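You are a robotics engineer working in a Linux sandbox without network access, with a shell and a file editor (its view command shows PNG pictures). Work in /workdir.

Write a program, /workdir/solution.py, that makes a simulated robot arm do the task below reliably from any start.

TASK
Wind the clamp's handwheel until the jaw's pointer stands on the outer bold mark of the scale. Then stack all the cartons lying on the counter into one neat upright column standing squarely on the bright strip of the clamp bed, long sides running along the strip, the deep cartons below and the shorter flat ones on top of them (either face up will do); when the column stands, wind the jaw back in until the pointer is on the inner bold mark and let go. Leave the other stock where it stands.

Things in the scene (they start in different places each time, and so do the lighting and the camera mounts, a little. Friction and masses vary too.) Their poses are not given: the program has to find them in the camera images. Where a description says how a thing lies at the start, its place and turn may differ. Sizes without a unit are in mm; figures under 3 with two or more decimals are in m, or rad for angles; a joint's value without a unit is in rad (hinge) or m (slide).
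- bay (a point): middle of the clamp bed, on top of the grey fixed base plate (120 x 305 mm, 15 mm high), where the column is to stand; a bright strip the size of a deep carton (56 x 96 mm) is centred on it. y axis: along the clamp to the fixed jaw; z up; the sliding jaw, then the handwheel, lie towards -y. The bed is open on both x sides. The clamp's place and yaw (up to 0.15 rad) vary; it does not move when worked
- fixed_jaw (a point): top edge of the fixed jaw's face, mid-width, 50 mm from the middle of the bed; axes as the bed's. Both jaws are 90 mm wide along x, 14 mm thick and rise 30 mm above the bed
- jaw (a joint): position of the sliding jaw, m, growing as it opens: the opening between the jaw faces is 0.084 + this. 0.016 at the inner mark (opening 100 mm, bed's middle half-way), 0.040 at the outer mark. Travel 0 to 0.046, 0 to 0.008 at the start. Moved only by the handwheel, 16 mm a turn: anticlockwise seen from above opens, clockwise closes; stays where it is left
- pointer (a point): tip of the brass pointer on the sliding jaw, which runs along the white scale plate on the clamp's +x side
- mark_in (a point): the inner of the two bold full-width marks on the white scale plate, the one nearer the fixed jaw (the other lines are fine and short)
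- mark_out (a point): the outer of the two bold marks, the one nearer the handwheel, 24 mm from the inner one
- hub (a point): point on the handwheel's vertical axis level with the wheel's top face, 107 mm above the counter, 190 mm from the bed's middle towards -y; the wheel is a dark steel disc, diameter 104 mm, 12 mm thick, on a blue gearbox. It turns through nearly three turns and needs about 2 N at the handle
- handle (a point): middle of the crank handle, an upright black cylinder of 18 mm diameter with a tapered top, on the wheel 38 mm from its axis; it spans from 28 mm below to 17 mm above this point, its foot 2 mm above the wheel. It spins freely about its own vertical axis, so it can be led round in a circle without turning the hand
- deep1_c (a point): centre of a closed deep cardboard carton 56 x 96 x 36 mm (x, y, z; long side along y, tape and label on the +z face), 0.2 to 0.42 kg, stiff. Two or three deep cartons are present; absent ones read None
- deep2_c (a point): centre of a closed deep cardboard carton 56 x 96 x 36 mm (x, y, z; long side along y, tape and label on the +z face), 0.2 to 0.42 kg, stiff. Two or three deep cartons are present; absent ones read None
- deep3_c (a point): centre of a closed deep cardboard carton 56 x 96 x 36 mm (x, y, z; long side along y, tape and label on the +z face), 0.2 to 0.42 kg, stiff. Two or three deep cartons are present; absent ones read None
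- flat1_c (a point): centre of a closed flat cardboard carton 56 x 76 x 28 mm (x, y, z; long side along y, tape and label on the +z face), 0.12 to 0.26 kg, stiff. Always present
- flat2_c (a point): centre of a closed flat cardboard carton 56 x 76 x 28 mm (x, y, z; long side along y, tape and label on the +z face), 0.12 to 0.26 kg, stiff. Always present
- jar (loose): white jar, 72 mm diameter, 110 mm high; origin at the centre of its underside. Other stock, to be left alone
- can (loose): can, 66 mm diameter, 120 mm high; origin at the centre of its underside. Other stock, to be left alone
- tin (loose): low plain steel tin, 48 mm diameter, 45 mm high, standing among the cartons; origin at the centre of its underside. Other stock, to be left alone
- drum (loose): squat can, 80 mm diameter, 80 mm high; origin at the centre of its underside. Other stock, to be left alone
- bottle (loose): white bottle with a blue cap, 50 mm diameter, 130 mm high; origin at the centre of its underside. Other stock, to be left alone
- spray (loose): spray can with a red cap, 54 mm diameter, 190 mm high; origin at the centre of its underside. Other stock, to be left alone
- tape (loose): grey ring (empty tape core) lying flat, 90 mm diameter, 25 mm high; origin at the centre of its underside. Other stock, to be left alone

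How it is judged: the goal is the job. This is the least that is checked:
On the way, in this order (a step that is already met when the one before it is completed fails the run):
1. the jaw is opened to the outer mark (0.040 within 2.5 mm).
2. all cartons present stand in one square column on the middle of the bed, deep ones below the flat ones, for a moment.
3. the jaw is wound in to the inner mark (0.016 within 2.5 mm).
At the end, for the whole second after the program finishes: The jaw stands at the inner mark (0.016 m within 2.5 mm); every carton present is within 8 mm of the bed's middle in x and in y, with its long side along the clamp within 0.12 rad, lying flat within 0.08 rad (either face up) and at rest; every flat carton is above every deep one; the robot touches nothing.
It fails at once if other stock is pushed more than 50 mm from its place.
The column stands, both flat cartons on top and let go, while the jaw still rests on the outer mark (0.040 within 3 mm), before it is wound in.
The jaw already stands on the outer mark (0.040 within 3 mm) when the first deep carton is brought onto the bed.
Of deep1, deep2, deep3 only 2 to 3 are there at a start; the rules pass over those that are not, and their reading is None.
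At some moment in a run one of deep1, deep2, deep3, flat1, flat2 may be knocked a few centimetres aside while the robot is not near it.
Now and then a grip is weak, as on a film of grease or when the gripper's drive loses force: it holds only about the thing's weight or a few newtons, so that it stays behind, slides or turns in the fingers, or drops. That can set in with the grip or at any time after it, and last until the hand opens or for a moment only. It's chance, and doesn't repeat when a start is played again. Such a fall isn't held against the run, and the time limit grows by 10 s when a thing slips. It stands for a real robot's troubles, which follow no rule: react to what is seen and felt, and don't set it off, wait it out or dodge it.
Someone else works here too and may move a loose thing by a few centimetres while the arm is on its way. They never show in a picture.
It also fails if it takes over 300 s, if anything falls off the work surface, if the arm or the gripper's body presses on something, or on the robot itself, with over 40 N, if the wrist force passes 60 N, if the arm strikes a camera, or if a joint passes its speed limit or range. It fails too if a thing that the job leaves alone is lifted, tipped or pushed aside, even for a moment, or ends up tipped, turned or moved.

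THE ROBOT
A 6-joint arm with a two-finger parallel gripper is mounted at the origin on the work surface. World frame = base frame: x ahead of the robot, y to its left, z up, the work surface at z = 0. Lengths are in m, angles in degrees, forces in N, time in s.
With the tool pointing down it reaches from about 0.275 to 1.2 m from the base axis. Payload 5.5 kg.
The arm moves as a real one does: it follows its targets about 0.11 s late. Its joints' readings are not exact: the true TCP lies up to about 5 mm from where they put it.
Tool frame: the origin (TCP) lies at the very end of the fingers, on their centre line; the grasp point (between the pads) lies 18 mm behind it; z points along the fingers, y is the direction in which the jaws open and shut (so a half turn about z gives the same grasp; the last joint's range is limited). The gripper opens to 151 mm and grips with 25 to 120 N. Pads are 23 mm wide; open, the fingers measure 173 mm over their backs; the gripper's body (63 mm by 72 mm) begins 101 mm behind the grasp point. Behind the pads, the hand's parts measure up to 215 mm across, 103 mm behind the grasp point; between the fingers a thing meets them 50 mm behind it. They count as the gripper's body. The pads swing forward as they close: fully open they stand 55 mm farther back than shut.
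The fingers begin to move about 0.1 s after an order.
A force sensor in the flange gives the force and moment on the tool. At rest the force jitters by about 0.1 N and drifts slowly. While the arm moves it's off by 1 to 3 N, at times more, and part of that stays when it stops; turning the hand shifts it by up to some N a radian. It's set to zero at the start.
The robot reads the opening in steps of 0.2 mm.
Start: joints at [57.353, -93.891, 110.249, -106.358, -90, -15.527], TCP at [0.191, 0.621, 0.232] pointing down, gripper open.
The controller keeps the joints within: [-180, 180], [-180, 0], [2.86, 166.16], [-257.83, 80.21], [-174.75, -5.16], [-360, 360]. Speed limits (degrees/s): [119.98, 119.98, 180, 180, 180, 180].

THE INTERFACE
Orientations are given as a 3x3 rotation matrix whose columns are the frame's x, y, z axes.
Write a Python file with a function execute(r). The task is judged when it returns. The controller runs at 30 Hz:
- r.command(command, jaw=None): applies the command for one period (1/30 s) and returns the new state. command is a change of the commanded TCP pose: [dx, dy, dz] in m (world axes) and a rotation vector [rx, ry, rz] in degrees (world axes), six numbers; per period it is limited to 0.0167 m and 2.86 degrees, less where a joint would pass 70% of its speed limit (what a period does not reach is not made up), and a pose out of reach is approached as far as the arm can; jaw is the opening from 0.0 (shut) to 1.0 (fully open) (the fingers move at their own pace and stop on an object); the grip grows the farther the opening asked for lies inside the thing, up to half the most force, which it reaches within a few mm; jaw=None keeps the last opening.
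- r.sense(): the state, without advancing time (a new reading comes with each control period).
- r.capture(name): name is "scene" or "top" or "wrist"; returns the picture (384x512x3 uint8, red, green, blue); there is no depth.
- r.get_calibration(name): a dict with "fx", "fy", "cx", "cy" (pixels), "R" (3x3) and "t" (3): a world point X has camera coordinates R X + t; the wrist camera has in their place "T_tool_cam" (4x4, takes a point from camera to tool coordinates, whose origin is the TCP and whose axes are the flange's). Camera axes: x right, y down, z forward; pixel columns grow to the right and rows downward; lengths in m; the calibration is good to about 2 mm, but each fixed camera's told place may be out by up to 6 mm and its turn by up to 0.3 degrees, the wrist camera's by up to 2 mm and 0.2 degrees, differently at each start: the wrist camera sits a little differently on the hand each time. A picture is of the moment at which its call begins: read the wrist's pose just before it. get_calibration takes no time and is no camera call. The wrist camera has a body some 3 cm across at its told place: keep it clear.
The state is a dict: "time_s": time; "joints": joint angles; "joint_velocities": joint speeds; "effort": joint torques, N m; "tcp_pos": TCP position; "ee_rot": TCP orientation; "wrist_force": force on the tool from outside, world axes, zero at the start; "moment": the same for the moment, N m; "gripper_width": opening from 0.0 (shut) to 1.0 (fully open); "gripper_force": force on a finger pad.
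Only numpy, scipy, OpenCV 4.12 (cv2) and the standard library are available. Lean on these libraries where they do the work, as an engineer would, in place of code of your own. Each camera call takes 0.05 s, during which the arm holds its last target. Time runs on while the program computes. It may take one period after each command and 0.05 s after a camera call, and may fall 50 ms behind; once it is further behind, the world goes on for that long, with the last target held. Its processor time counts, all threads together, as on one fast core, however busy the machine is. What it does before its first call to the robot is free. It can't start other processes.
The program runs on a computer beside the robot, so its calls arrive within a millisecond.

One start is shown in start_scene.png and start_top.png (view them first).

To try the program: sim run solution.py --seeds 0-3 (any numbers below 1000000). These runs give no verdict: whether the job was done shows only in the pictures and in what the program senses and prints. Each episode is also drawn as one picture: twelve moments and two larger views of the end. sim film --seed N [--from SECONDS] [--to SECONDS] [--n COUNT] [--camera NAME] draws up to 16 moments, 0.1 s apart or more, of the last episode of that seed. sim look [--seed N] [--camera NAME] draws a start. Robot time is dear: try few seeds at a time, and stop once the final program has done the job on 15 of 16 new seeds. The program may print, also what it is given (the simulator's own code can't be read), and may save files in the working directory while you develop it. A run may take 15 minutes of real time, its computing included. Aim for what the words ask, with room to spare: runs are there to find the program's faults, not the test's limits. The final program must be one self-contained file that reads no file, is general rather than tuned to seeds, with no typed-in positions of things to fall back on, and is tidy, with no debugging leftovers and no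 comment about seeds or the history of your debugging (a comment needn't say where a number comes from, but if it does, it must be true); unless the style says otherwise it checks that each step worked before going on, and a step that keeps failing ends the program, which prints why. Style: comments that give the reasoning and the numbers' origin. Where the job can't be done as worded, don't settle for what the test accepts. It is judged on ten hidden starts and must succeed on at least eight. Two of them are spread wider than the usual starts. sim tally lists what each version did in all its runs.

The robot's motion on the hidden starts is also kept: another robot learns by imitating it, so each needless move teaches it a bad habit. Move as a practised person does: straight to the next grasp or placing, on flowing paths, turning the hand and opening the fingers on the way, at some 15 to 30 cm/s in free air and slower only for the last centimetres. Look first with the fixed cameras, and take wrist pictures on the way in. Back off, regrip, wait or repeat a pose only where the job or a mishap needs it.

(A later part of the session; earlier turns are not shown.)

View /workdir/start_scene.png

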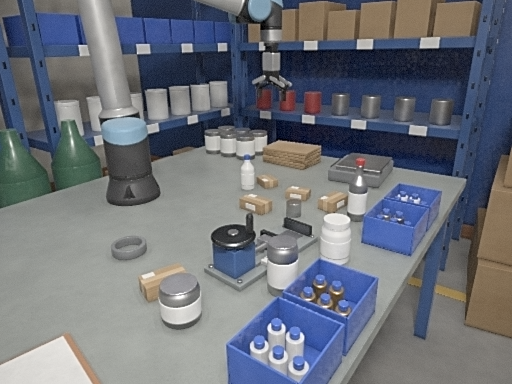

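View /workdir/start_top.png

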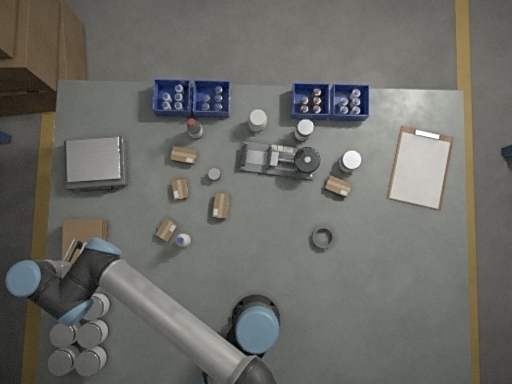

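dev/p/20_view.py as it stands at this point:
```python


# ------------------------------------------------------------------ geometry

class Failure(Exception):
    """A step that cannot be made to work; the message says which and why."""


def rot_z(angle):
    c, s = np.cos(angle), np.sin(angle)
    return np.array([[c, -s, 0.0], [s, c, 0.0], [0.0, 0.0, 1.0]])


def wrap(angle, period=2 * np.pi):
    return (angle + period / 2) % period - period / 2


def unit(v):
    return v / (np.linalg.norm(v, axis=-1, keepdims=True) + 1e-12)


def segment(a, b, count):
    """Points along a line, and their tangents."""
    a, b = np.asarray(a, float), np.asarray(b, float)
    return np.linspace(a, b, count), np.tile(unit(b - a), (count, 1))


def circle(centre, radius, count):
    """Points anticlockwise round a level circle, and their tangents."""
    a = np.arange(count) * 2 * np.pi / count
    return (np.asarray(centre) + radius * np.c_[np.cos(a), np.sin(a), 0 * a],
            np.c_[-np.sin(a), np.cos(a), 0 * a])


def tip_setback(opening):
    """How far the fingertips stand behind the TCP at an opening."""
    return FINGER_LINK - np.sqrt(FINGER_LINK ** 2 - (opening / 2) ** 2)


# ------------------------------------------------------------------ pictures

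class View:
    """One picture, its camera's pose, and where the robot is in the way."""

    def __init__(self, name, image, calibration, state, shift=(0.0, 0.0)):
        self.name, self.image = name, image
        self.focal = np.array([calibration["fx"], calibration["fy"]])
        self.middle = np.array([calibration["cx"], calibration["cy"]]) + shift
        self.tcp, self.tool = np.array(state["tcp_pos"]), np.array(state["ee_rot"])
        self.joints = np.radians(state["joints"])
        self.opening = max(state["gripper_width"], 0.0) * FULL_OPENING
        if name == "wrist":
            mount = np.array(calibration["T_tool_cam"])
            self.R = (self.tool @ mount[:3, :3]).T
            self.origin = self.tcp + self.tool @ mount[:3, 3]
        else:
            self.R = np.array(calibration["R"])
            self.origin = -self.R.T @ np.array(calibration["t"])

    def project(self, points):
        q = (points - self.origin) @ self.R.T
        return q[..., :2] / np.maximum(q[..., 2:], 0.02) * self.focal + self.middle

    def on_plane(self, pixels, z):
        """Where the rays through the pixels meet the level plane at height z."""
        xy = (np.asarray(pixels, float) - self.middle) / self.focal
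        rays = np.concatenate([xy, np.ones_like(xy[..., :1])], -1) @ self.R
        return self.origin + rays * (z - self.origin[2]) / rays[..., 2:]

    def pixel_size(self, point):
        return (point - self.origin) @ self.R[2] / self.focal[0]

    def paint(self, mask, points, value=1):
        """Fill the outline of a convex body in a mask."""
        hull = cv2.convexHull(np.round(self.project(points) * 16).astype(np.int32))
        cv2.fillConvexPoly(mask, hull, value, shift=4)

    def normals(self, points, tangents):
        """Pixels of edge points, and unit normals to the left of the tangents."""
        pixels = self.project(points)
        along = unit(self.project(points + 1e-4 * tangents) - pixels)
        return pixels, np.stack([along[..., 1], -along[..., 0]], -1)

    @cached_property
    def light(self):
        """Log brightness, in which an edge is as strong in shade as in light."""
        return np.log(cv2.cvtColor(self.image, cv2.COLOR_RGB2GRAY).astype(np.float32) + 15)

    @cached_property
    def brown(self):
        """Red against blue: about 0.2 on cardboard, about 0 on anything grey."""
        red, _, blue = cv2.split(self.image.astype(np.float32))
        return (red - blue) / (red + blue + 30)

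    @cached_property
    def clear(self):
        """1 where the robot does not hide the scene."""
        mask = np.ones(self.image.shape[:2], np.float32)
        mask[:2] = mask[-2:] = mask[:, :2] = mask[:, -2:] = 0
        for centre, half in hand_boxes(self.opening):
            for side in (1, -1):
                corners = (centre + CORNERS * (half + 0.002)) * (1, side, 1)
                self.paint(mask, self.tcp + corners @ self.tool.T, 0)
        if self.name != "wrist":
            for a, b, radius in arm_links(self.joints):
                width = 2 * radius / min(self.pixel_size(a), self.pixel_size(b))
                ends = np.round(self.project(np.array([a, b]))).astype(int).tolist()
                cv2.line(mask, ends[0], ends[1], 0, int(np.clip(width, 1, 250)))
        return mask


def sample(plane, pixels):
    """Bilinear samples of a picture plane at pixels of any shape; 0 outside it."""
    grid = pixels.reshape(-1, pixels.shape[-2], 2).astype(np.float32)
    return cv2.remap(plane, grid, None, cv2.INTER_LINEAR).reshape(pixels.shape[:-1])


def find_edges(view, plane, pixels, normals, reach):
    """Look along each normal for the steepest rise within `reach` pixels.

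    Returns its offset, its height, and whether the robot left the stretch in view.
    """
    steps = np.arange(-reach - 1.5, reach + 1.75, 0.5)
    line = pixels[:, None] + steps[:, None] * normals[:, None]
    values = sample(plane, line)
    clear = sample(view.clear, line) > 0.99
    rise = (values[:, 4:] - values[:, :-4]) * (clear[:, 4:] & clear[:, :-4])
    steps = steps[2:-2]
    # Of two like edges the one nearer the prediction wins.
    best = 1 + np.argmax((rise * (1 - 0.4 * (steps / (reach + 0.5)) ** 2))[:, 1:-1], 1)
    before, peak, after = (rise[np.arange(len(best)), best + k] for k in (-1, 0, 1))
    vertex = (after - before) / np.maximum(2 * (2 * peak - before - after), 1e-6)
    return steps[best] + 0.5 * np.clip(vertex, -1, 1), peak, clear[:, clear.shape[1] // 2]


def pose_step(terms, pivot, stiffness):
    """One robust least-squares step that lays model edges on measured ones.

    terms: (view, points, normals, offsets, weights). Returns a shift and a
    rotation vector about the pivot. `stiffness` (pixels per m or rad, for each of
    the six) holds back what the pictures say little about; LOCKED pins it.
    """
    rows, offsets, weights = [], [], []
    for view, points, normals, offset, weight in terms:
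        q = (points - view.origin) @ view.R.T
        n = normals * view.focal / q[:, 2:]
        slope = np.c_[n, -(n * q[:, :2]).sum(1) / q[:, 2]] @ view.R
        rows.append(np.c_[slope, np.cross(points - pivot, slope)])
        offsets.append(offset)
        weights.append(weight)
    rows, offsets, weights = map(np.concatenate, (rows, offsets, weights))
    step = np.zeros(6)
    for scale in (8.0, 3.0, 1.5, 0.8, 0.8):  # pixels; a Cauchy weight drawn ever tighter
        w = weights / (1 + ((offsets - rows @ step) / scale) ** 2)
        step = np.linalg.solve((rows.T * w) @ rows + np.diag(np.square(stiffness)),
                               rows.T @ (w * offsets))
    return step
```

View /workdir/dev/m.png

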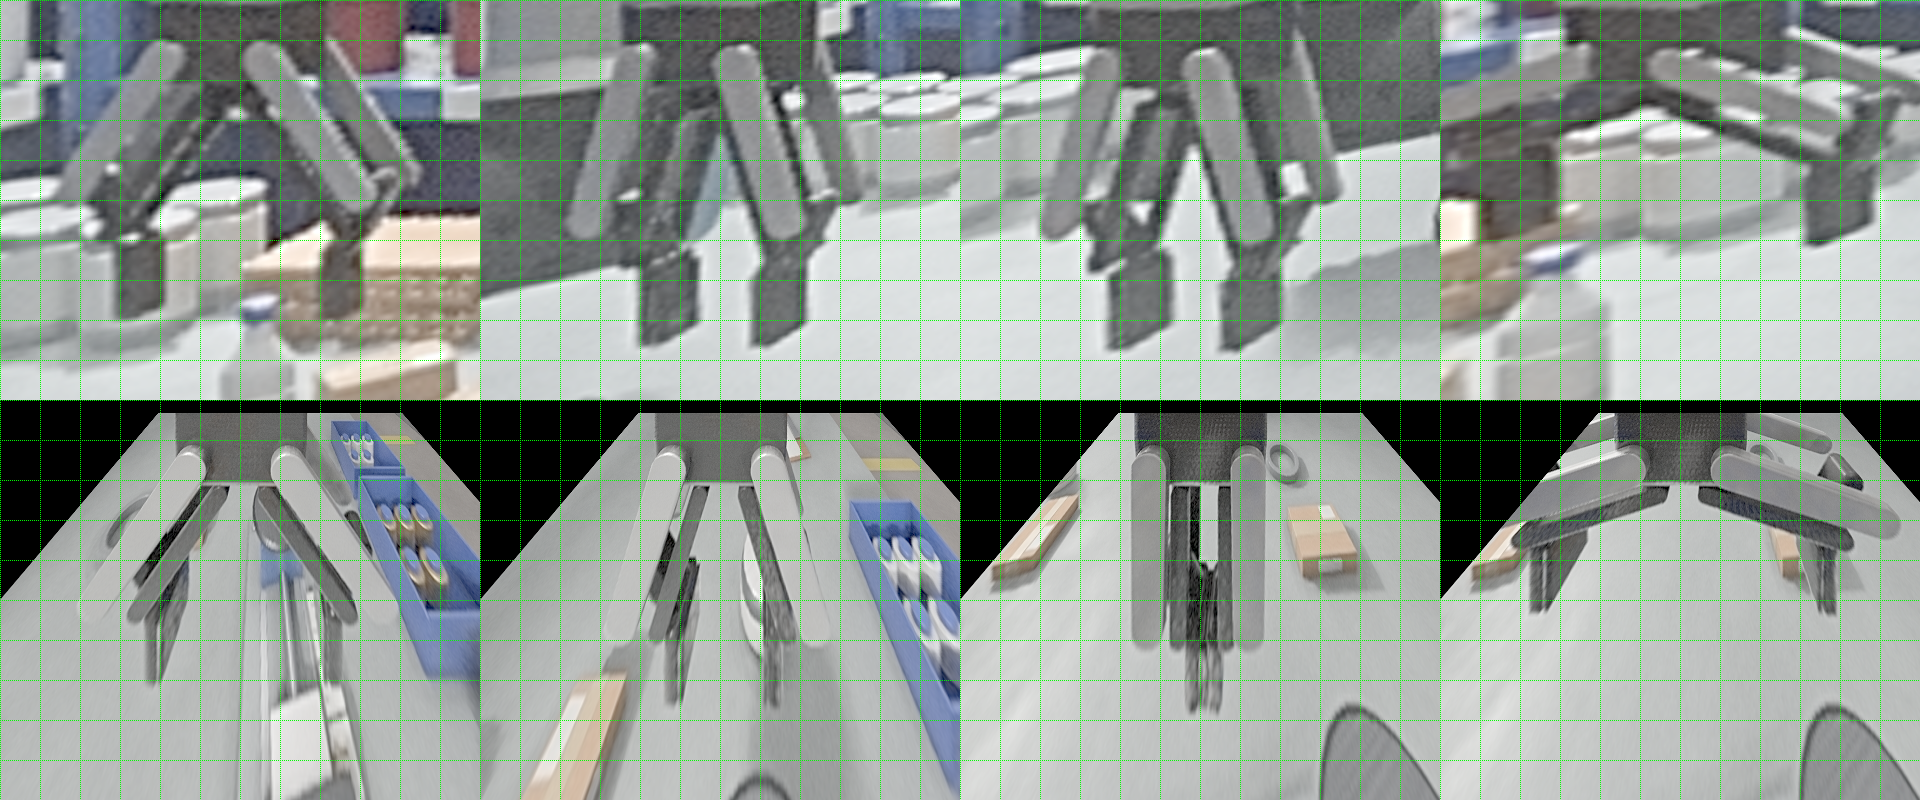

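```bash
cd /workdir; cat > dev/p/10_head.py <<'E'
"""Open the clamp, stack the cartons on its bed, and wind the jaw back in.

The fixed cameras give the layout to about a centimetre. Wrist pictures, taken on
the way in, refine it by fitting the known shapes to edges; as that camera rides
on the hand, most of the arm's 5 mm error drops out. The force sensor keeps the
crank on its circle and tells when a carton has touched down.

Lengths are in m, angles in rad, forces in N. Sizes are those of the task sheet,
except where marked "measured": those were read off camera pictures.
"""
from collections import deque
from functools import cached_property
from itertools import product

import cv2
import numpy as np
from scipy.ndimage import gaussian_filter1d
from scipy.spatial.transform import Rotation

cv2.setNumThreads(1)  # the time of all threads counts, so more of them gain nothing

PERIOD = 1 / 30
UP = np.array([0.0, 0.0, 1.0])
CORNERS = np.array(list(product((-1.0, 1.0), repeat=3)))
LOCKED = 1e7  # a stiffness that pins a degree of freedom in a fit

# The hand.
FULL_OPENING = 0.151
FINGER_LINK = 0.080  # a link this long falls back 54 mm while swinging out by 151 / 2
PAD_HALF_WIDTH = 0.0115

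# The clamp, in the frame of the bay (middle of the bed, on top of the base plate).
BED_HEIGHT = 0.015
HUB = np.array([0.0, -0.190, 0.107 - BED_HEIGHT])
WHEEL_RADIUS = 0.052
CRANK_RADIUS = 0.038
HANDLE_RADIUS = 0.009
HANDLE_TOP = 0.047  # above the wheel: 2 + 28 + 17 mm
JAW_HEIGHT = 0.030
JAW_PER_RAD = 0.016 / (2 * np.pi)
INNER_MARK, OUTER_MARK = 0.016, 0.040

DEEP, FLAT = "deep", "flat"
CARTON_SIZE = {DEEP: np.array([0.056, 0.096, 0.036]), FLAT: np.array([0.056, 0.076, 0.028])}
E
python3 - <<'E'
p='dev/p/20_view.py';s=open(p).read()
s=s.replace('''

# ------------------------------------------------------------------ pictures
''','''

def finger_bars(opening):
    """One finger as rounded bars in the tool's y-z plane (measured).

    Each is (one end, other end, radius, half thickness along x): pad, inner link,
    outer link. Fully open they span the sheet's 173 mm and 215 mm.
    """
    y, z = opening / 2, -tip_setback(opening)
    return [((y + 0.0055, z - 0.004), (y + 0.0055, z - 0.045), 0.0055, PAD_HALF_WIDTH),
            ((y + 0.0105, z - 0.049), (0.0105, -0.129), 0.0065, 0.012),
            ((y + 0.024, z - 0.066), (0.024, -0.146), 0.008, 0.022)]


def arm_links(joints):
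    """The arm as (end, end, radius) rods; its readings fit a UR10e's link lengths."""
    out, across, _ = rot_z(joints[0]).T
    upper, fore, wrist = (np.cos(a) * out - np.sin(a) * UP for a in np.cumsum(joints[1:4]))
    shoulder = 0.181 * UP
    elbow = shoulder + 0.613 * upper
    wrist1 = elbow + 0.572 * fore
    wrist2 = wrist1 + 0.174 * across
    wrist3 = wrist2 + 0.120 * np.cross(across, wrist)
    hand = np.sin(joints[4]) * wrist + np.cos(joints[4]) * across
    return [(0 * UP, shoulder, 0.10),
            (shoulder + 0.176 * across, elbow + 0.176 * across, 0.08),
            (elbow + 0.2 * across, elbow, 0.08),
            (elbow + 0.039 * across, wrist1 + 0.039 * across, 0.06),
            (wrist1, wrist2, 0.065), (wrist2, wrist3, 0.065),
            (wrist3 - 0.03 * hand, wrist3 + 0.12 * hand, 0.06),
            (wrist3, wrist3 + 0.26 * hand, 0.05)]


# ------------------------------------------------------------------ pictures
''')
a=s.index("        for centre, half in hand_boxes");b=s.index("            for a, b, radius in arm_links")
s=s[:a]+'''        rim = circle((0, 0, 0), 1.0, 8)[0][:, :2]
        for (a, b, radius, thick), side in product(finger_bars(self.opening), (1, -1)):
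            yz = np.vstack([end + (radius + 0.002) * rim for end in (a, b)]) * (side, 1)
            bar = np.vstack([np.c_[np.full(16, x), yz] for x in (-thick - 0.002, thick + 0.002)])
            self.paint(mask, self.tcp + bar @ self.tool.T, 0)
        if self.name == "wrist":
            palm = self.project(self.tcp + self.tool @ (0.020, 0.045, -0.132))  # measured
            mask[int(palm[1]):, :int(palm[0]) + 30] = 0
        else:
'''+s[b:]
open(p,'w').write(s)
E
cat > dev/p/30_clamp.py <<'E'


# ------------------------------------------------------------------ the clamp

def level_grid(x_range, y_range, z, step):
    x, y = np.meshgrid(np.arange(*x_range, step), np.arange(*y_range, step), indexing="ij")
    return np.stack([x, y, np.full_like(x, z)], -1)


class Clamp:
    """The clamp's pose, and what can be read off it."""

    def __init__(self, top):
        """Find it in the top picture: first the wheel, then the way the bed lies from it."""
        step = 0.003
        grid = level_grid((0.2, 0.95), (-0.65, 0.5), HUB[2] + BED_HEIGHT, step)
        radius = np.hypot(*np.mgrid[-21:22, -21:22]) * step
        wheel = np.select([radius < CAP_RADIUS, radius < WHEEL_RADIUS], [1.3, 0.0], 0.7)
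        match = cv2.matchTemplate(sample(top.light, top.project(grid)),
                                  wheel.astype(np.float32), cv2.TM_CCOEFF_NORMED)
        if match.max() < 0.55:
            raise Failure("the handwheel is not to be seen in the top picture")
        i, j = np.unravel_index(match.argmax(), match.shape)
        hub = grid[i + 21, j + 21]

        bright = np.vstack([level_grid((-0.025, 0.026), (-0.025, 0.04), 0, 0.005).reshape(-1, 3),
                            level_grid(SCALE_X, SCALE_Y, SCALE_Z, 0.006).reshape(-1, 3)])
        dark = segment((-0.044, 0.057, JAW_HEIGHT), (0.044, 0.057, JAW_HEIGHT), 30)[0]

        def contrast(yaw):
            a, b = (sample(top.light, top.project(hub + (p - HUB) @ rot_z(yaw).T)).mean()
                    for p in (bright, dark))
            return a - b

        self.yaw = max(np.arange(-0.45, 0.45, 0.01), key=contrast)  # thrice the stated spread
        self.bay = hub - rot_z(self.yaw) @ HUB
        self.fit([top], level=True)

    def to_world(self, points):
        return self.bay + np.asarray(points) @ rot_z(self.yaw).T

    def to_local(self, points):
        return (points - self.bay) @ rot_z(self.yaw)

    def edge_term(self, view, reach):
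        """Measure the edges of the parts that never move; each is bright on its left."""
        (x0, x1), (y0, y1), z = SCALE_X, SCALE_Y, SCALE_Z
        rim, rim_tangents = circle(HUB, WHEEL_RADIUS, 40)
        # On the side towards the camera the wheel's outline is its lower edge.
        near = ((self.to_local(view.origin) - rim) * (rim - HUB)).sum(1) > 0
        parts = [segment((0.028, -0.015, 0), (0.028, 0.030, 0), 16),  # strip
                 segment((-0.028, 0.030, 0), (-0.028, -0.015, 0), 16),
                 segment((x1, y0 + 0.004, z), (x1, y1 - 0.03, z), 12),  # scale plate
                 segment((x0 + 0.003, y0, z), (x1 - 0.003, y0, z), 8),
                 circle(HUB + CAP_HEIGHT * UP, CAP_RADIUS, 20),
                 (rim - 0.012 * np.outer(near, UP), -rim_tangents)]
        # The dark fixed jaw: a face shows its foot if it is turned to the camera, else its top.
        eye = self.to_local(view.origin)[1]
        back, front = JAW_HEIGHT * (eye < 0.064), JAW_HEIGHT * (eye > 0.050)
        parts += [segment((-0.035, 0.064, back), (0.035, 0.064, back), 14),
                  segment((0.040, 0.050, front), (-0.040, 0.050, front), 14)]
        points = self.to_world(np.vstack([p for p, _ in parts]))
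        tangents = np.vstack([t for _, t in parts]) @ rot_z(self.yaw).T
        pixels, normals = view.normals(points, tangents)
        offsets, rise, clear = find_edges(view, view.light, pixels, normals, reach)
        return view, points, normals, offsets, clear * np.clip(rise / 0.15 - 0.3, 0, 1)

    def fit(self, views, level=False):
        """Refine the pose; keep the old one and return False if the edges disagree."""
        old = self.bay, self.yaw
        for reach in (0.018, 0.006, 0.003):  # from the fixed cameras' error down to two pixels
            terms = [self.edge_term(v, max(2, round(reach / v.pixel_size(self.bay))))
                     for v in views]
            step = pose_step(terms, self.bay, (1, 1, LOCKED if level else 300, LOCKED, LOCKED, 1))
            self.bay, self.yaw = self.bay + step[:3], self.yaw + step[5]
        hits = np.mean([np.mean((abs(t[3]) < 1.2) & (t[4] > 0)) for t in terms])
        self.hits = hits
        if hits < 0.4:
            self.bay, self.yaw = old
        return hits >= 0.4
E
cat >> dev/p/10_head.py <<'E'
CAP_RADIUS, CAP_HEIGHT = 0.013, 0.002
SCALE_X, SCALE_Y, SCALE_Z = (0.034, 0.058), (-0.134, -0.046), 0.015
E
cat > dev/mk.sh <<'E'
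cat /workdir/dev/p/*.py > /workdir/solution.py
E
cat > dev/t1.py <<'E'
import sys,pickle,time;sys.path[:0]=['.','dev']
from solution import *
np.set_printoptions(precision=4,suppress=True)
o=[];acc={}
for sd in range(1,9):
    cal,log,tr=pickle.load(open(f'dev/f{sd}.pkl','rb'))
    V=[View(n,im,cal[n],s) for t,n,s,im in log]
    c=Clamp(V[0]);print(sd,'top',c.bay,round(c.yaw,4),c.hits)
    W=[v for v in V if v.name=='wrist']
    for i in (5,6,7,8,10):
        c.fit([W[i]]);print('  ',i,c.bay,round(c.yaw,4),c.hits)
    c.fit(W[5:]);print('  all',c.bay,c.yaw)
    for i in (6,7,10):
        t=c.edge_term(W[i],3);idx=np.cumsum([0,16,16,12,8,20,40,14,14])
        acc.setdefault(i,[]).append([np.median(t[3][a:b]) for a,b in zip(idx,idx[1:])])
        g=level_grid((-.07,.07),(-.16,.08),SCALE_Z,.00025)[::-1,::-1]
        acc.setdefault(('im',i),[]).append(cv2.remap(W[i].image,W[i].project(c.to_world(g)).astype('f4'),None,2))
for i in (6,7,10): print(i,np.mean(acc[i],0))
ims=[np.mean(acc['im',i],0).astype('u1')[...,::-1].copy() for i in (6,7,10)]
for a in ims: a[::40,::4]=(0,255,0);a[::4,::40]=(0,255,0)
m=np.hstack([(v.image*(.5+.5*v.clear[...,None])).astype('u1')[...,::-1] for v in V[-3:]])
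cv2.imwrite('dev/m.png',np.vstack(ims));cv2.imwrite('dev/m2.png',m)
E
sh dev/mk.sh; python3 dev/t1.py
```

View /workdir/dev/m.png

View /workdir/dev/m2.png

```text
1 top [ 0.5675 -0.1321  0.015 ] 0.0217 0.9928571428571429
   5 [ 0.567  -0.131   0.0171] 0.0185 0.6785714285714286
   6 [ 0.5669 -0.1314  0.0134] 0.018 0.7071428571428572
   7 [ 0.5668 -0.1298  0.013 ] 0.0172 0.8071428571428572
   8 [ 0.5669 -0.129   0.013 ] 0.0162 0.8
   10 [ 0.5669 -0.1288  0.013 ] 0.0153 0.7785714285714286
  all [ 0.5671 -0.1298  0.0147] 0.01611966262392206
2 top [0.4246 0.0727 0.015 ] 0.1369 0.9857142857142858
   5 [0.4341 0.0588 0.0148] 0.129 0.75
   6 [0.4334 0.0583 0.0102] 0.1299 0.8071428571428572
   7 [0.4329 0.0606 0.0127] 0.1314 0.7857142857142857
   8 [0.4325 0.0612 0.013 ] 0.1333 0.85
   10 [0.4326 0.0612 0.0136] 0.132 0.85
  all [0.4332 0.0607 0.0151] 0.1307794254146844
3 top [0.4603 0.0747 0.015 ] -0.1228 1.0
   5 [0.4661 0.067  0.0161] -0.1287 0.6
   6 [0.4656 0.0654 0.0124] -0.1277 0.7142857142857143
   7 [0.4654 0.0664 0.0118] -0.1289 0.7928571428571428
   8 [0.4654 0.0666 0.0115] -0.1306 0.7857142857142857
   10 [0.4654 0.0666 0.0111] -0.1319 0.7714285714285715
  all [0.4657 0.0661 0.0128] -0.13061716004718252
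4 top [ 0.6292 -0.1255  0.015 ] -0.1263 0.9857142857142858
   5 [ 0.623  -0.1356  0.0136] -0.1245 0.7214285714285714
   6 [ 0.6231 -0.1324  0.0134] -0.1306 0.8
   7 [ 0.6229 -0.1309  0.0105] -0.1314 0.9071428571428571
   8 [ 0.6225 -0.1291  0.0105] -0.1319 0.8571428571428571
   10 [ 0.6223 -0.128   0.0109] -0.1325 0.7714285714285715
  all [ 0.6231 -0.1303  0.0141] -0.1319036635001231
5 top [0.4506 0.1072 0.015 ] -0.0724 0.9857142857142858
   5 [0.4562 0.1017 0.013 ] -0.0725 0.7857142857142857
   6 [0.455  0.0979 0.0007] -0.0717 0.8857142857142857
   7 [0.4549 0.1024 0.0071] -0.0713 0.8571428571428571
   8 [0.4551 0.1034 0.0105] -0.0719 0.7785714285714286
   10 [0.4551 0.1036 0.0104] -0.0726 0.75
  all [0.4557 0.1029 0.0131] -0.07273208538671161
6 top [ 0.5477 -0.0579  0.015 ] -0.0297 1.0
   5 [ 0.5513 -0.0605  0.0191] -0.0393 0.7071428571428572
   6 [ 0.5508 -0.0618  0.0158] -0.04 0.7642857142857142
   7 [ 0.5506 -0.0607  0.0145] -0.0408 0.8
   8 [ 0.5503 -0.0601  0.0141] -0.0412 0.8142857142857143
   10 [ 0.5501 -0.0596  0.0138] -0.0416 0.7785714285714286
  all [ 0.5507 -0.0606  0.0156] -0.0415979817187591
7 top [ 0.5238 -0.0365  0.015 ] -0.0901 0.9785714285714285
   5 [ 0.5199 -0.0388  0.0168] -0.0901 0.7142857142857143
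   6 [ 0.5194 -0.0404  0.0132] -0.0888 0.7642857142857142
   7 [ 0.519  -0.039   0.0125] -0.09 0.8357142857142857
   8 [ 0.5188 -0.0382  0.0119] -0.0905 0.8428571428571429
   10 [ 0.5189 -0.038   0.0123] -0.0913 0.7857142857142857
  all [ 0.5194 -0.0388  0.0139] -0.0910640524992124
8 top [ 0.6166 -0.0471  0.015 ] 0.0839 0.8714285714285714
   5 [ 0.6195 -0.0458  0.0212] 0.0739 0.6357142857142857
   6 [ 0.6202 -0.0474  0.0156] 0.0772 0.75
   7 [ 0.6198 -0.0462  0.0126] 0.0773 0.8714285714285714
   8 [ 0.6196 -0.0449  0.0122] 0.0773 0.8214285714285714
   10 [ 0.6191 -0.0441  0.0116] 0.077 0.7928571428571428
  all [ 0.6199 -0.0458  0.014 ] 0.07690593531351204
6 [-0.0546  0.09   -0.0849 -1.9746  0.482  -1.3417  0.3156  1.1466]
7 [ 0.0892 -0.1229  0.0256 -2.0426  0.3999 -0.9011  0.1124  0.5174]
10 [ 0.2241 -0.2472 -0.127  -2.1765  0.461  -1.0773  0.3145 -0.585 ]
```

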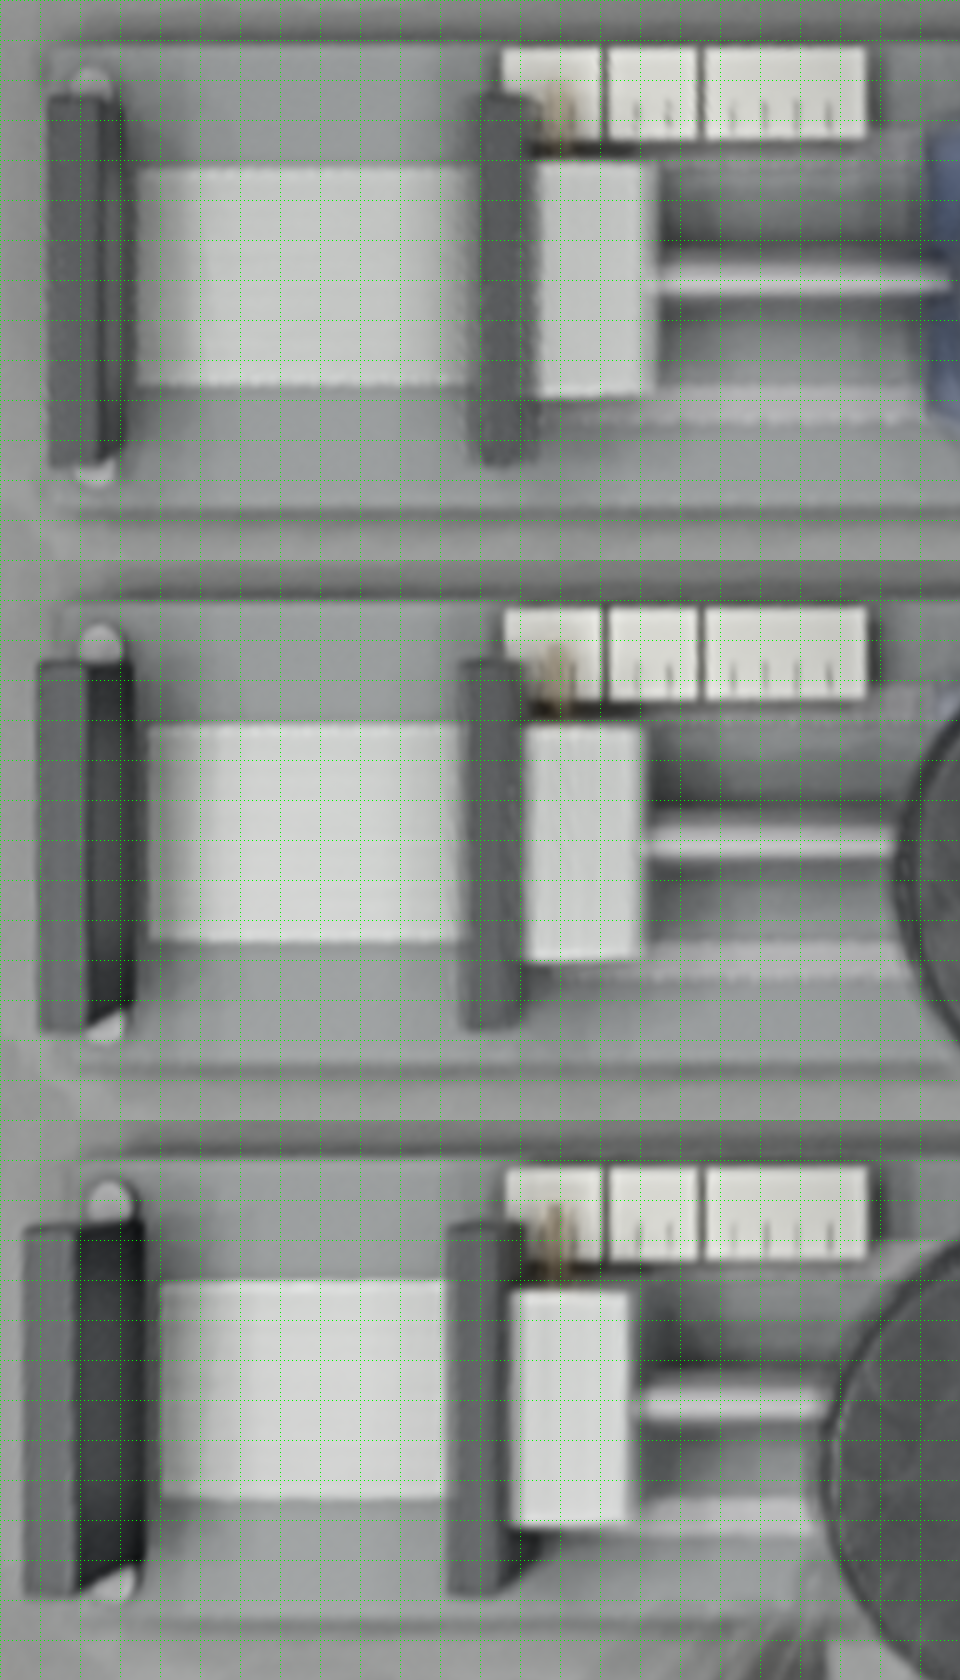

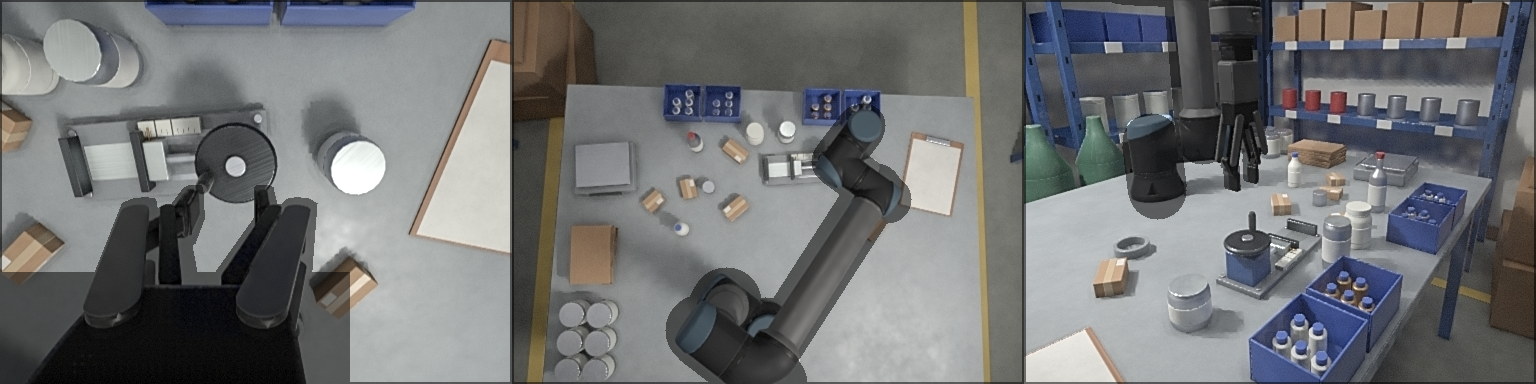

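```bash
cd /workdir; python3 - <<'E'
p='dev/p/10_head.py';s=open(p).read()
s=s[:s.index("CAP_RADIUS, CAP")]
s=s.replace("WHEEL_RADIUS = 0.052\n","""WHEEL_RADIUS = 0.0535  # measured over the rounded rim
CAP_RADIUS, CAP_HEIGHT = 0.0123, 0.003  # the bright boss on the hub, measured
""")
s=s.replace("0.016, 0.040\n","""0.016, 0.040
SCALE_X, SCALE_Y, SCALE_Z = (0.035, 0.058), (-0.1365, -0.046), 0.015  # white plate, measured
INNER_MARK_Y = -0.071  # measured
POINTER_Z = 0.018  # measured
""")
open(p,'w').write(s)
E
cat >> dev/p/30_clamp.py <<'E'

    def handle(self, angle):
        """The foot of the handle, at a crank angle counted from the clamp's x axis."""
        angle = np.asarray(angle, float)
        return self.to_world(HUB + CRANK_RADIUS * np.stack(
            [np.cos(angle), np.sin(angle), 0 * angle], -1))

    def handle_scores(self, view):
        """For each of CRANK_ANGLES, how well the handle's outline fits the picture.

        Black on dark steel has little contrast, and of either sign, so the score
        asks only that edges run along the outline.
        """
        feet = self.handle(CRANK_ANGLES)[:, None]
        sideways = HANDLE_RADIUS * unit(np.cross(UP, view.origin - feet))
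        heights = np.linspace(0.004, HANDLE_TOP - 0.010, 8)[:, None] * UP
        foot, foot_tangents = circle(0.002 * UP, HANDLE_RADIUS, 20)
        tip, tip_tangents = circle(HANDLE_TOP * UP, HANDLE_TIP_RADIUS, 16)
        points = np.concatenate(
            [feet + foot, feet + tip, feet + sideways + heights, feet - sideways + heights], 1)
        tangents = np.vstack([foot_tangents, tip_tangents, np.tile(UP, (16, 1))])
        support = edge_support(view, points, tangents)
        support[:, :20] *= (view.origin - feet[:, 0])[:, :2] @ foot[:, :2].T > 0  # far side hidden
        return support.mean(1)

    def read_jaw(self, view):
        """The jaw's position, from the pointer against the bold marks; None if unreadable."""
        step = 0.00025
        ys = INNER_MARK_Y - np.arange(-0.022, 0.036, step)

        def profile(plane, x_range, z):
            x, y = np.meshgrid(np.linspace(*x_range, 10), ys, indexing="ij")
            pixels = view.project(self.to_world(np.stack([x, y, 0 * x + z], -1)))
            return sample(plane, pixels).mean(0)

        def ridge(values):
            return gaussian_filter1d(values, 3) - gaussian_filter1d(values, 12)

        if profile(view.clear, SCALE_X, SCALE_Z).min() < 0.99:
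            return None
        # Only the bold marks reach the plate's outer edge; the pointer stays on its inner half.
        dark = -ridge(profile(view.light, (0.051, 0.056), SCALE_Z))
        apart, expected = round((OUTER_MARK - INNER_MARK) / step), round(0.022 / step)
        tried = np.arange(expected - 20, expected + 21)
        inner = tried[np.argmax(dark[tried] + dark[tried + apart])]
        brass = ridge(profile(view.brown, (0.036, 0.046), POINTER_Z))
        self.dbg = (dark[inner], dark[inner + apart], brass.max(), (inner-expected)*step)
        if dark[inner] + dark[inner + apart] < 0.08 or brass.max() < 0.02:
            return None
        return INNER_MARK + (brass.argmax() - inner) * step
E
cat >> dev/p/20_view.py <<'E'


def edge_support(view, points, tangents):
    """Near 1 where an edge runs along the tangent, near -1 across it, 0 if blank or hidden."""
    pixels, normals = view.normals(points, tangents)
    gx, gy = (sample(g, pixels) for g in view.gradient)
    across, total = (gx * normals[..., 0] + gy * normals[..., 1]) ** 2, gx ** 2 + gy ** 2
    return (2 * across - total) / (total + EDGE_NOISE ** 2) * sample(view.clear, pixels)
E
python3 - <<'E'
p='dev/p/20_view.py';s=open(p).read()
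s=s.replace('''    @cached_property
    def brown''','''    @cached_property
    def gradient(self):
        smooth = cv2.GaussianBlur(self.light, (0, 0), 0.6)
        return [cv2.Sobel(smooth, -1, dx, 1 - dx, scale=1 / 8) for dx in (1, 0)]

    @cached_property
    def brown''')
open(p,'w').write(s)
p='dev/p/10_head.py';s=open(p).read()
s=s.replace("HANDLE_RADIUS = 0.009\n","CRANK_ANGLES = np.radians(np.arange(360))\nHANDLE_RADIUS = 0.009\nHANDLE_TIP_RADIUS = 0.0055  # measured\n")
s=s.replace("\n# The hand.","EDGE_NOISE = 0.025  # log brightness per pixel; a weaker gradient is mostly grain\n\n# The hand.")
open(p,'w').write(s)
E
cat > dev/t1.py <<'E'
import sys,pickle,time;sys.path[:0]=['.','dev']
from solution import *
np.set_printoptions(precision=4,suppress=True,linewidth=150)
rows=[];acc={}
for sd in range(1,9):
    cal,log,tr=pickle.load(open(f'dev/f{sd}.pkl','rb'))
    V=[View(n,im,cal[n],s) for t,n,s,im in log]
    c=Clamp(V[0])
    W=[v for v in V if v.name=='wrist'];row=[];S=0
    for i in (5,6,7,8,10):
        t0=time.process_time();c.fit([W[i]]);j=c.read_jaw(W[i]);h=c.handle_scores(W[i]);S=S+h;a=h.argmax()
        print('  ',i,c.bay,round(c.yaw,4),round(c.hits,2),'jaw',j,np.array(c.dbg),'h',a,round(a/360*16,2),h.max().round(2),np.roll(h,-a)[15:-15].max().round(2),'ms',int(1000*(time.process_time()-t0)))
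    c.fit(W[5:]);print(sd,'all',c.bay,c.yaw,S.argmax())
    for i in (5,6,7,8,10):
        t=c.edge_term(W[i],3);idx=np.cumsum([0,16,16,12,8,20,40,14,14])
        acc.setdefault(i,[]).append([np.median(t[3][a:b]) for a,b in zip(idx,idx[1:])])
        f=c.handle(np.radians(S.argmax()));p=W[i].project(f+.02*UP)
        M=np.array([[4,0,120-4*p[0]],[0,4,120-4*p[1]]]);a=cv2.warpAffine(W[i].image,M,(240,240),flags=2)
        a=(255*(a/255.)**.6).astype('u1')
        for q in W[i].project(np.vstack([circle(f+.002*UP,.009,16)[0],circle(f+HANDLE_TOP*UP,HANDLE_TIP_RADIUS,12)[0]])): cv2.circle(a,tuple(np.round((q-p)*4+120).astype(int).tolist()),1,(0,255,0),-1)
        row.append(a)
    rows.append(np.vstack(row))
for i in acc: print(i,np.mean(acc[i],0))
cv2.imwrite('dev/m.png',np.hstack(rows)[...,::-1])
E
sh dev/mk.sh; python3 dev/t1.py
```

View /workdir/dev/m.png

```text
   5 [ 0.5672 -0.1309  0.0143] 0.0207 0.69 jaw 0.0055 [ 0.3397  0.3063  0.0333 -0.0003] h 108 4.8 0.42 0.22 ms 13
   6 [ 0.5669 -0.1308  0.0126] 0.0193 0.59 jaw 0.00575 [ 0.3243  0.3217  0.0243 -0.0003] h 108 4.8 0.42 0.26 ms 10
   7 [ 0.5668 -0.1298  0.0131] 0.0174 0.68 jaw 0.00575 [0.3086 0.3318 0.0242 0.0003] h 109 4.84 0.52 0.22 ms 10
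   8 [ 0.5669 -0.129   0.0128] 0.0144 0.73 jaw 0.00625 [0.2926 0.3355 0.0298 0.0008] h 109 4.84 0.31 0.22 ms 11
   10 [ 0.5669 -0.1287  0.0129] 0.0145 0.67 jaw 0.00625 [0.3096 0.3337 0.0297 0.001 ] h 108 4.8 0.3 0.21 ms 11
1 all [ 0.5671 -0.1297  0.0143] 0.015490402327517278 108
   5 [0.4339 0.0596 0.012 ] 0.1276 0.59 jaw 0.0052499999999999995 [0.2492 0.224  0.022  0.    ] h 155 6.89 0.43 0.23 ms 8
   6 [ 0.4329  0.053  -0.0033] 0.1276 0.75 jaw None [ 0.1286  0.2337  0.0164 -0.005 ] h 152 6.76 0.31 0.09 ms 10
   7 [ 0.4318  0.057  -0.0048] 0.1273 0.65 jaw None [ 0.2223  0.2166  0.0184 -0.0047] h 153 6.8 0.31 0.12 ms 8
   8 [ 0.4305  0.0599 -0.0048] 0.1294 0.64 jaw 0.006750000000000001 [ 0.2263  0.1857  0.0208 -0.004 ] h 154 6.84 0.27 0.14 ms 8
   10 [ 0.4302  0.0615 -0.0048] 0.1285 0.59 jaw 0.0032499999999999994 [ 0.2066  0.2063  0.0219 -0.0035] h 156 6.93 0.28 0.19 ms 9
2 all [0.4331 0.0609 0.0141] 0.12923199124139054 154
   5 [0.4662 0.0673 0.0147] -0.1298 0.65 jaw 0.0027500000000000007 [0.2367 0.2509 0.022  0.0005] h 68 3.02 0.41 0.2 ms 9
   6 [0.4656 0.0661 0.0125] -0.127 0.65 jaw None [0.2642 0.2559 0.0176 0.0003] h 67 2.98 0.46 0.23 ms 8
   7 [0.4654 0.0663 0.0124] -0.1295 0.65 jaw 0.0022500000000000003 [0.2726 0.2652 0.0223 0.0008] h 68 3.02 0.59 0.24 ms 8
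   8 [0.4655 0.0665 0.0118] -0.1329 0.66 jaw 0.0022500000000000003 [0.2946 0.2836 0.0268 0.0008] h 76 3.38 0.31 0.24 ms 8
   10 [0.4655 0.0666 0.0113] -0.1341 0.64 jaw 0.002 [0.3122 0.2773 0.0304 0.0008] h 65 2.89 0.37 0.21 ms 8
3 all [0.4657 0.0664 0.0122] -0.1327188217443892 67
   5 [ 0.6232 -0.1344  0.0131] -0.1234 0.53 jaw 0.0034999999999999996 [ 0.1417  0.1255  0.0258 -0.0015] h 105 4.67 0.41 0.2 ms 9
   6 [ 0.6232 -0.132   0.012 ] -0.1306 0.69 jaw 0.0055 [ 0.1669  0.1495  0.0235 -0.0005] h 105 4.67 0.44 0.25 ms 9
   7 [ 0.6211 -0.1345 -0.0048] -0.1322 0.75 jaw 0.004750000000000001 [ 0.1668  0.1669  0.0207 -0.0045] h 107 4.76 0.28 0.22 ms 8
   8 [ 0.6196 -0.1304 -0.006 ] -0.1329 0.82 jaw 0.005000000000000001 [ 0.2138  0.2463  0.0266 -0.004 ] h 106 4.71 0.19 0.16 ms 8
   10 [ 0.6187 -0.1276 -0.0062] -0.1333 0.78 jaw 0.005000000000000001 [ 0.3595  0.2246  0.0255 -0.0035] h 108 4.8 0.26 0.18 ms 8
4 all [ 0.623 -0.13   0.013] -0.13324854636478425 107
   5 [0.4563 0.1021 0.0107] -0.0713 0.64 jaw -0.0002500000000000002 [ 0.3154  0.3221  0.0388 -0.0005] h 43 1.91 0.48 0.26 ms 8
   6 [ 0.4547  0.0964 -0.0045] -0.0724 0.78 jaw None [ 0.1995  0.3102  0.018  -0.005 ] h 41 1.82 0.43 0.24 ms 7
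   7 [ 0.4535  0.1    -0.0058] -0.0732 0.84 jaw None [ 0.2579  0.2609  0.0184 -0.0045] h 44 1.96 0.57 0.2 ms 8
   8 [ 0.4531  0.1027 -0.0061] -0.0752 0.72 jaw 0.0017499999999999998 [ 0.2482  0.3114  0.0275 -0.0037] h 45 2.0 0.55 0.22 ms 8
   10 [ 0.4529  0.1042 -0.0065] -0.0774 0.71 jaw 0.0022500000000000003 [ 0.1888  0.2769  0.0274 -0.0035] h 45 2.0 0.44 0.14 ms 8
5 all [0.4556 0.103  0.0115] -0.07366560578630839 44
   5 [ 0.5518 -0.0607  0.0138] -0.04 0.68 jaw 0.002999999999999999 [0.3098 0.2747 0.0253 0.001 ] h 80 3.56 0.49 0.36 ms 9
   6 [ 0.5508 -0.0609  0.0154] -0.0395 0.68 jaw 0.002999999999999999 [0.2794 0.257  0.0215 0.0003] h 82 3.64 0.43 0.25 ms 9
   7 [ 0.5505 -0.0606  0.0146] -0.041 0.67 jaw 0.0034999999999999996 [0.3025 0.264  0.0243 0.0005] h 81 3.6 0.6 0.26 ms 8
   8 [ 0.5503 -0.0601  0.0143] -0.0423 0.65 jaw 0.002 [0.3321 0.3003 0.0239 0.0008] h 74 3.29 0.38 0.29 ms 8
   10 [ 0.5501 -0.0597  0.014 ] -0.0424 0.63 jaw 0.002999999999999999 [0.3068 0.2914 0.027  0.0013] h 80 3.56 0.37 0.31 ms 8
6 all [ 0.5507 -0.0604  0.0152] -0.042175458370794616 80
   5 [ 0.5202 -0.0388  0.0132] -0.0895 0.68 jaw 0.006 [0.2768 0.3056 0.028  0.0008] h 141 6.27 0.3 0.15 ms 9
   6 [ 0.5194 -0.0398  0.0123] -0.087 0.59 jaw 0.00625 [ 0.2813  0.3298  0.0255 -0.0003] h 143 6.36 0.54 0.26 ms 9
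   7 [ 0.519  -0.0389  0.0123] -0.0904 0.69 jaw 0.0075 [0.2947 0.3078 0.0255 0.    ] h 148 6.58 0.53 0.21 ms 9
   8 [ 0.5189 -0.0384  0.0119] -0.093 0.73 jaw 0.008 [0.2847 0.3033 0.0297 0.0003] h 145 6.44 0.55 0.21 ms 8
   10 [ 0.5189 -0.0381  0.0124] -0.0931 0.66 jaw 0.00775 [0.2771 0.3323 0.0279 0.0008] h 144 6.4 0.45 0.21 ms 8
7 all [ 0.5194 -0.0387  0.0134] -0.09236733835309092 144
   5 [ 0.6196 -0.0457  0.0194] 0.0754 0.6 jaw 0.0022500000000000003 [0.145  0.1577 0.032  0.    ] h 109 4.84 0.36 0.26 ms 9
   6 [ 0.6201 -0.0469  0.0155] 0.0772 0.7 jaw None [0.1802 0.1579 0.0187 0.    ] h 110 4.89 0.42 0.24 ms 8
   7 [ 0.6198 -0.0461  0.0126] 0.0766 0.67 jaw 0.00425 [0.2137 0.1791 0.0205 0.0005] h 112 4.98 0.38 0.3 ms 8
   8 [ 0.6196 -0.0448  0.012 ] 0.0748 0.74 jaw 0.005000000000000001 [0.3158 0.2723 0.0243 0.001 ] h 109 4.84 0.49 0.18 ms 8
   10 [ 0.6191 -0.0441  0.0113] 0.0751 0.71 jaw 0.0052499999999999995 [0.3087 0.3074 0.0211 0.001 ] h 108 4.8 0.36 0.2 ms 7
8 all [ 0.6199 -0.0458  0.0139] 0.07482702897487405 109
5 [-0.4976  0.4522 -0.6013 -0.5912 -0.3661 -2.1959  0.495   0.1833]
6 [-0.083   0.0584 -0.2741 -0.4242 -0.0812 -2.4319  0.3199  1.1484]
7 [ 0.0994 -0.1793 -0.105  -0.3877 -0.1674 -2.1005  0.2378  0.4737]
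8 [ 0.1561 -0.298  -0.169  -0.395  -0.103  -1.9721  0.3706 -0.3695]
10 [ 0.2625 -0.3351 -0.2202 -0.4799 -0.1012 -2.1399  0.5144 -0.5598]
```

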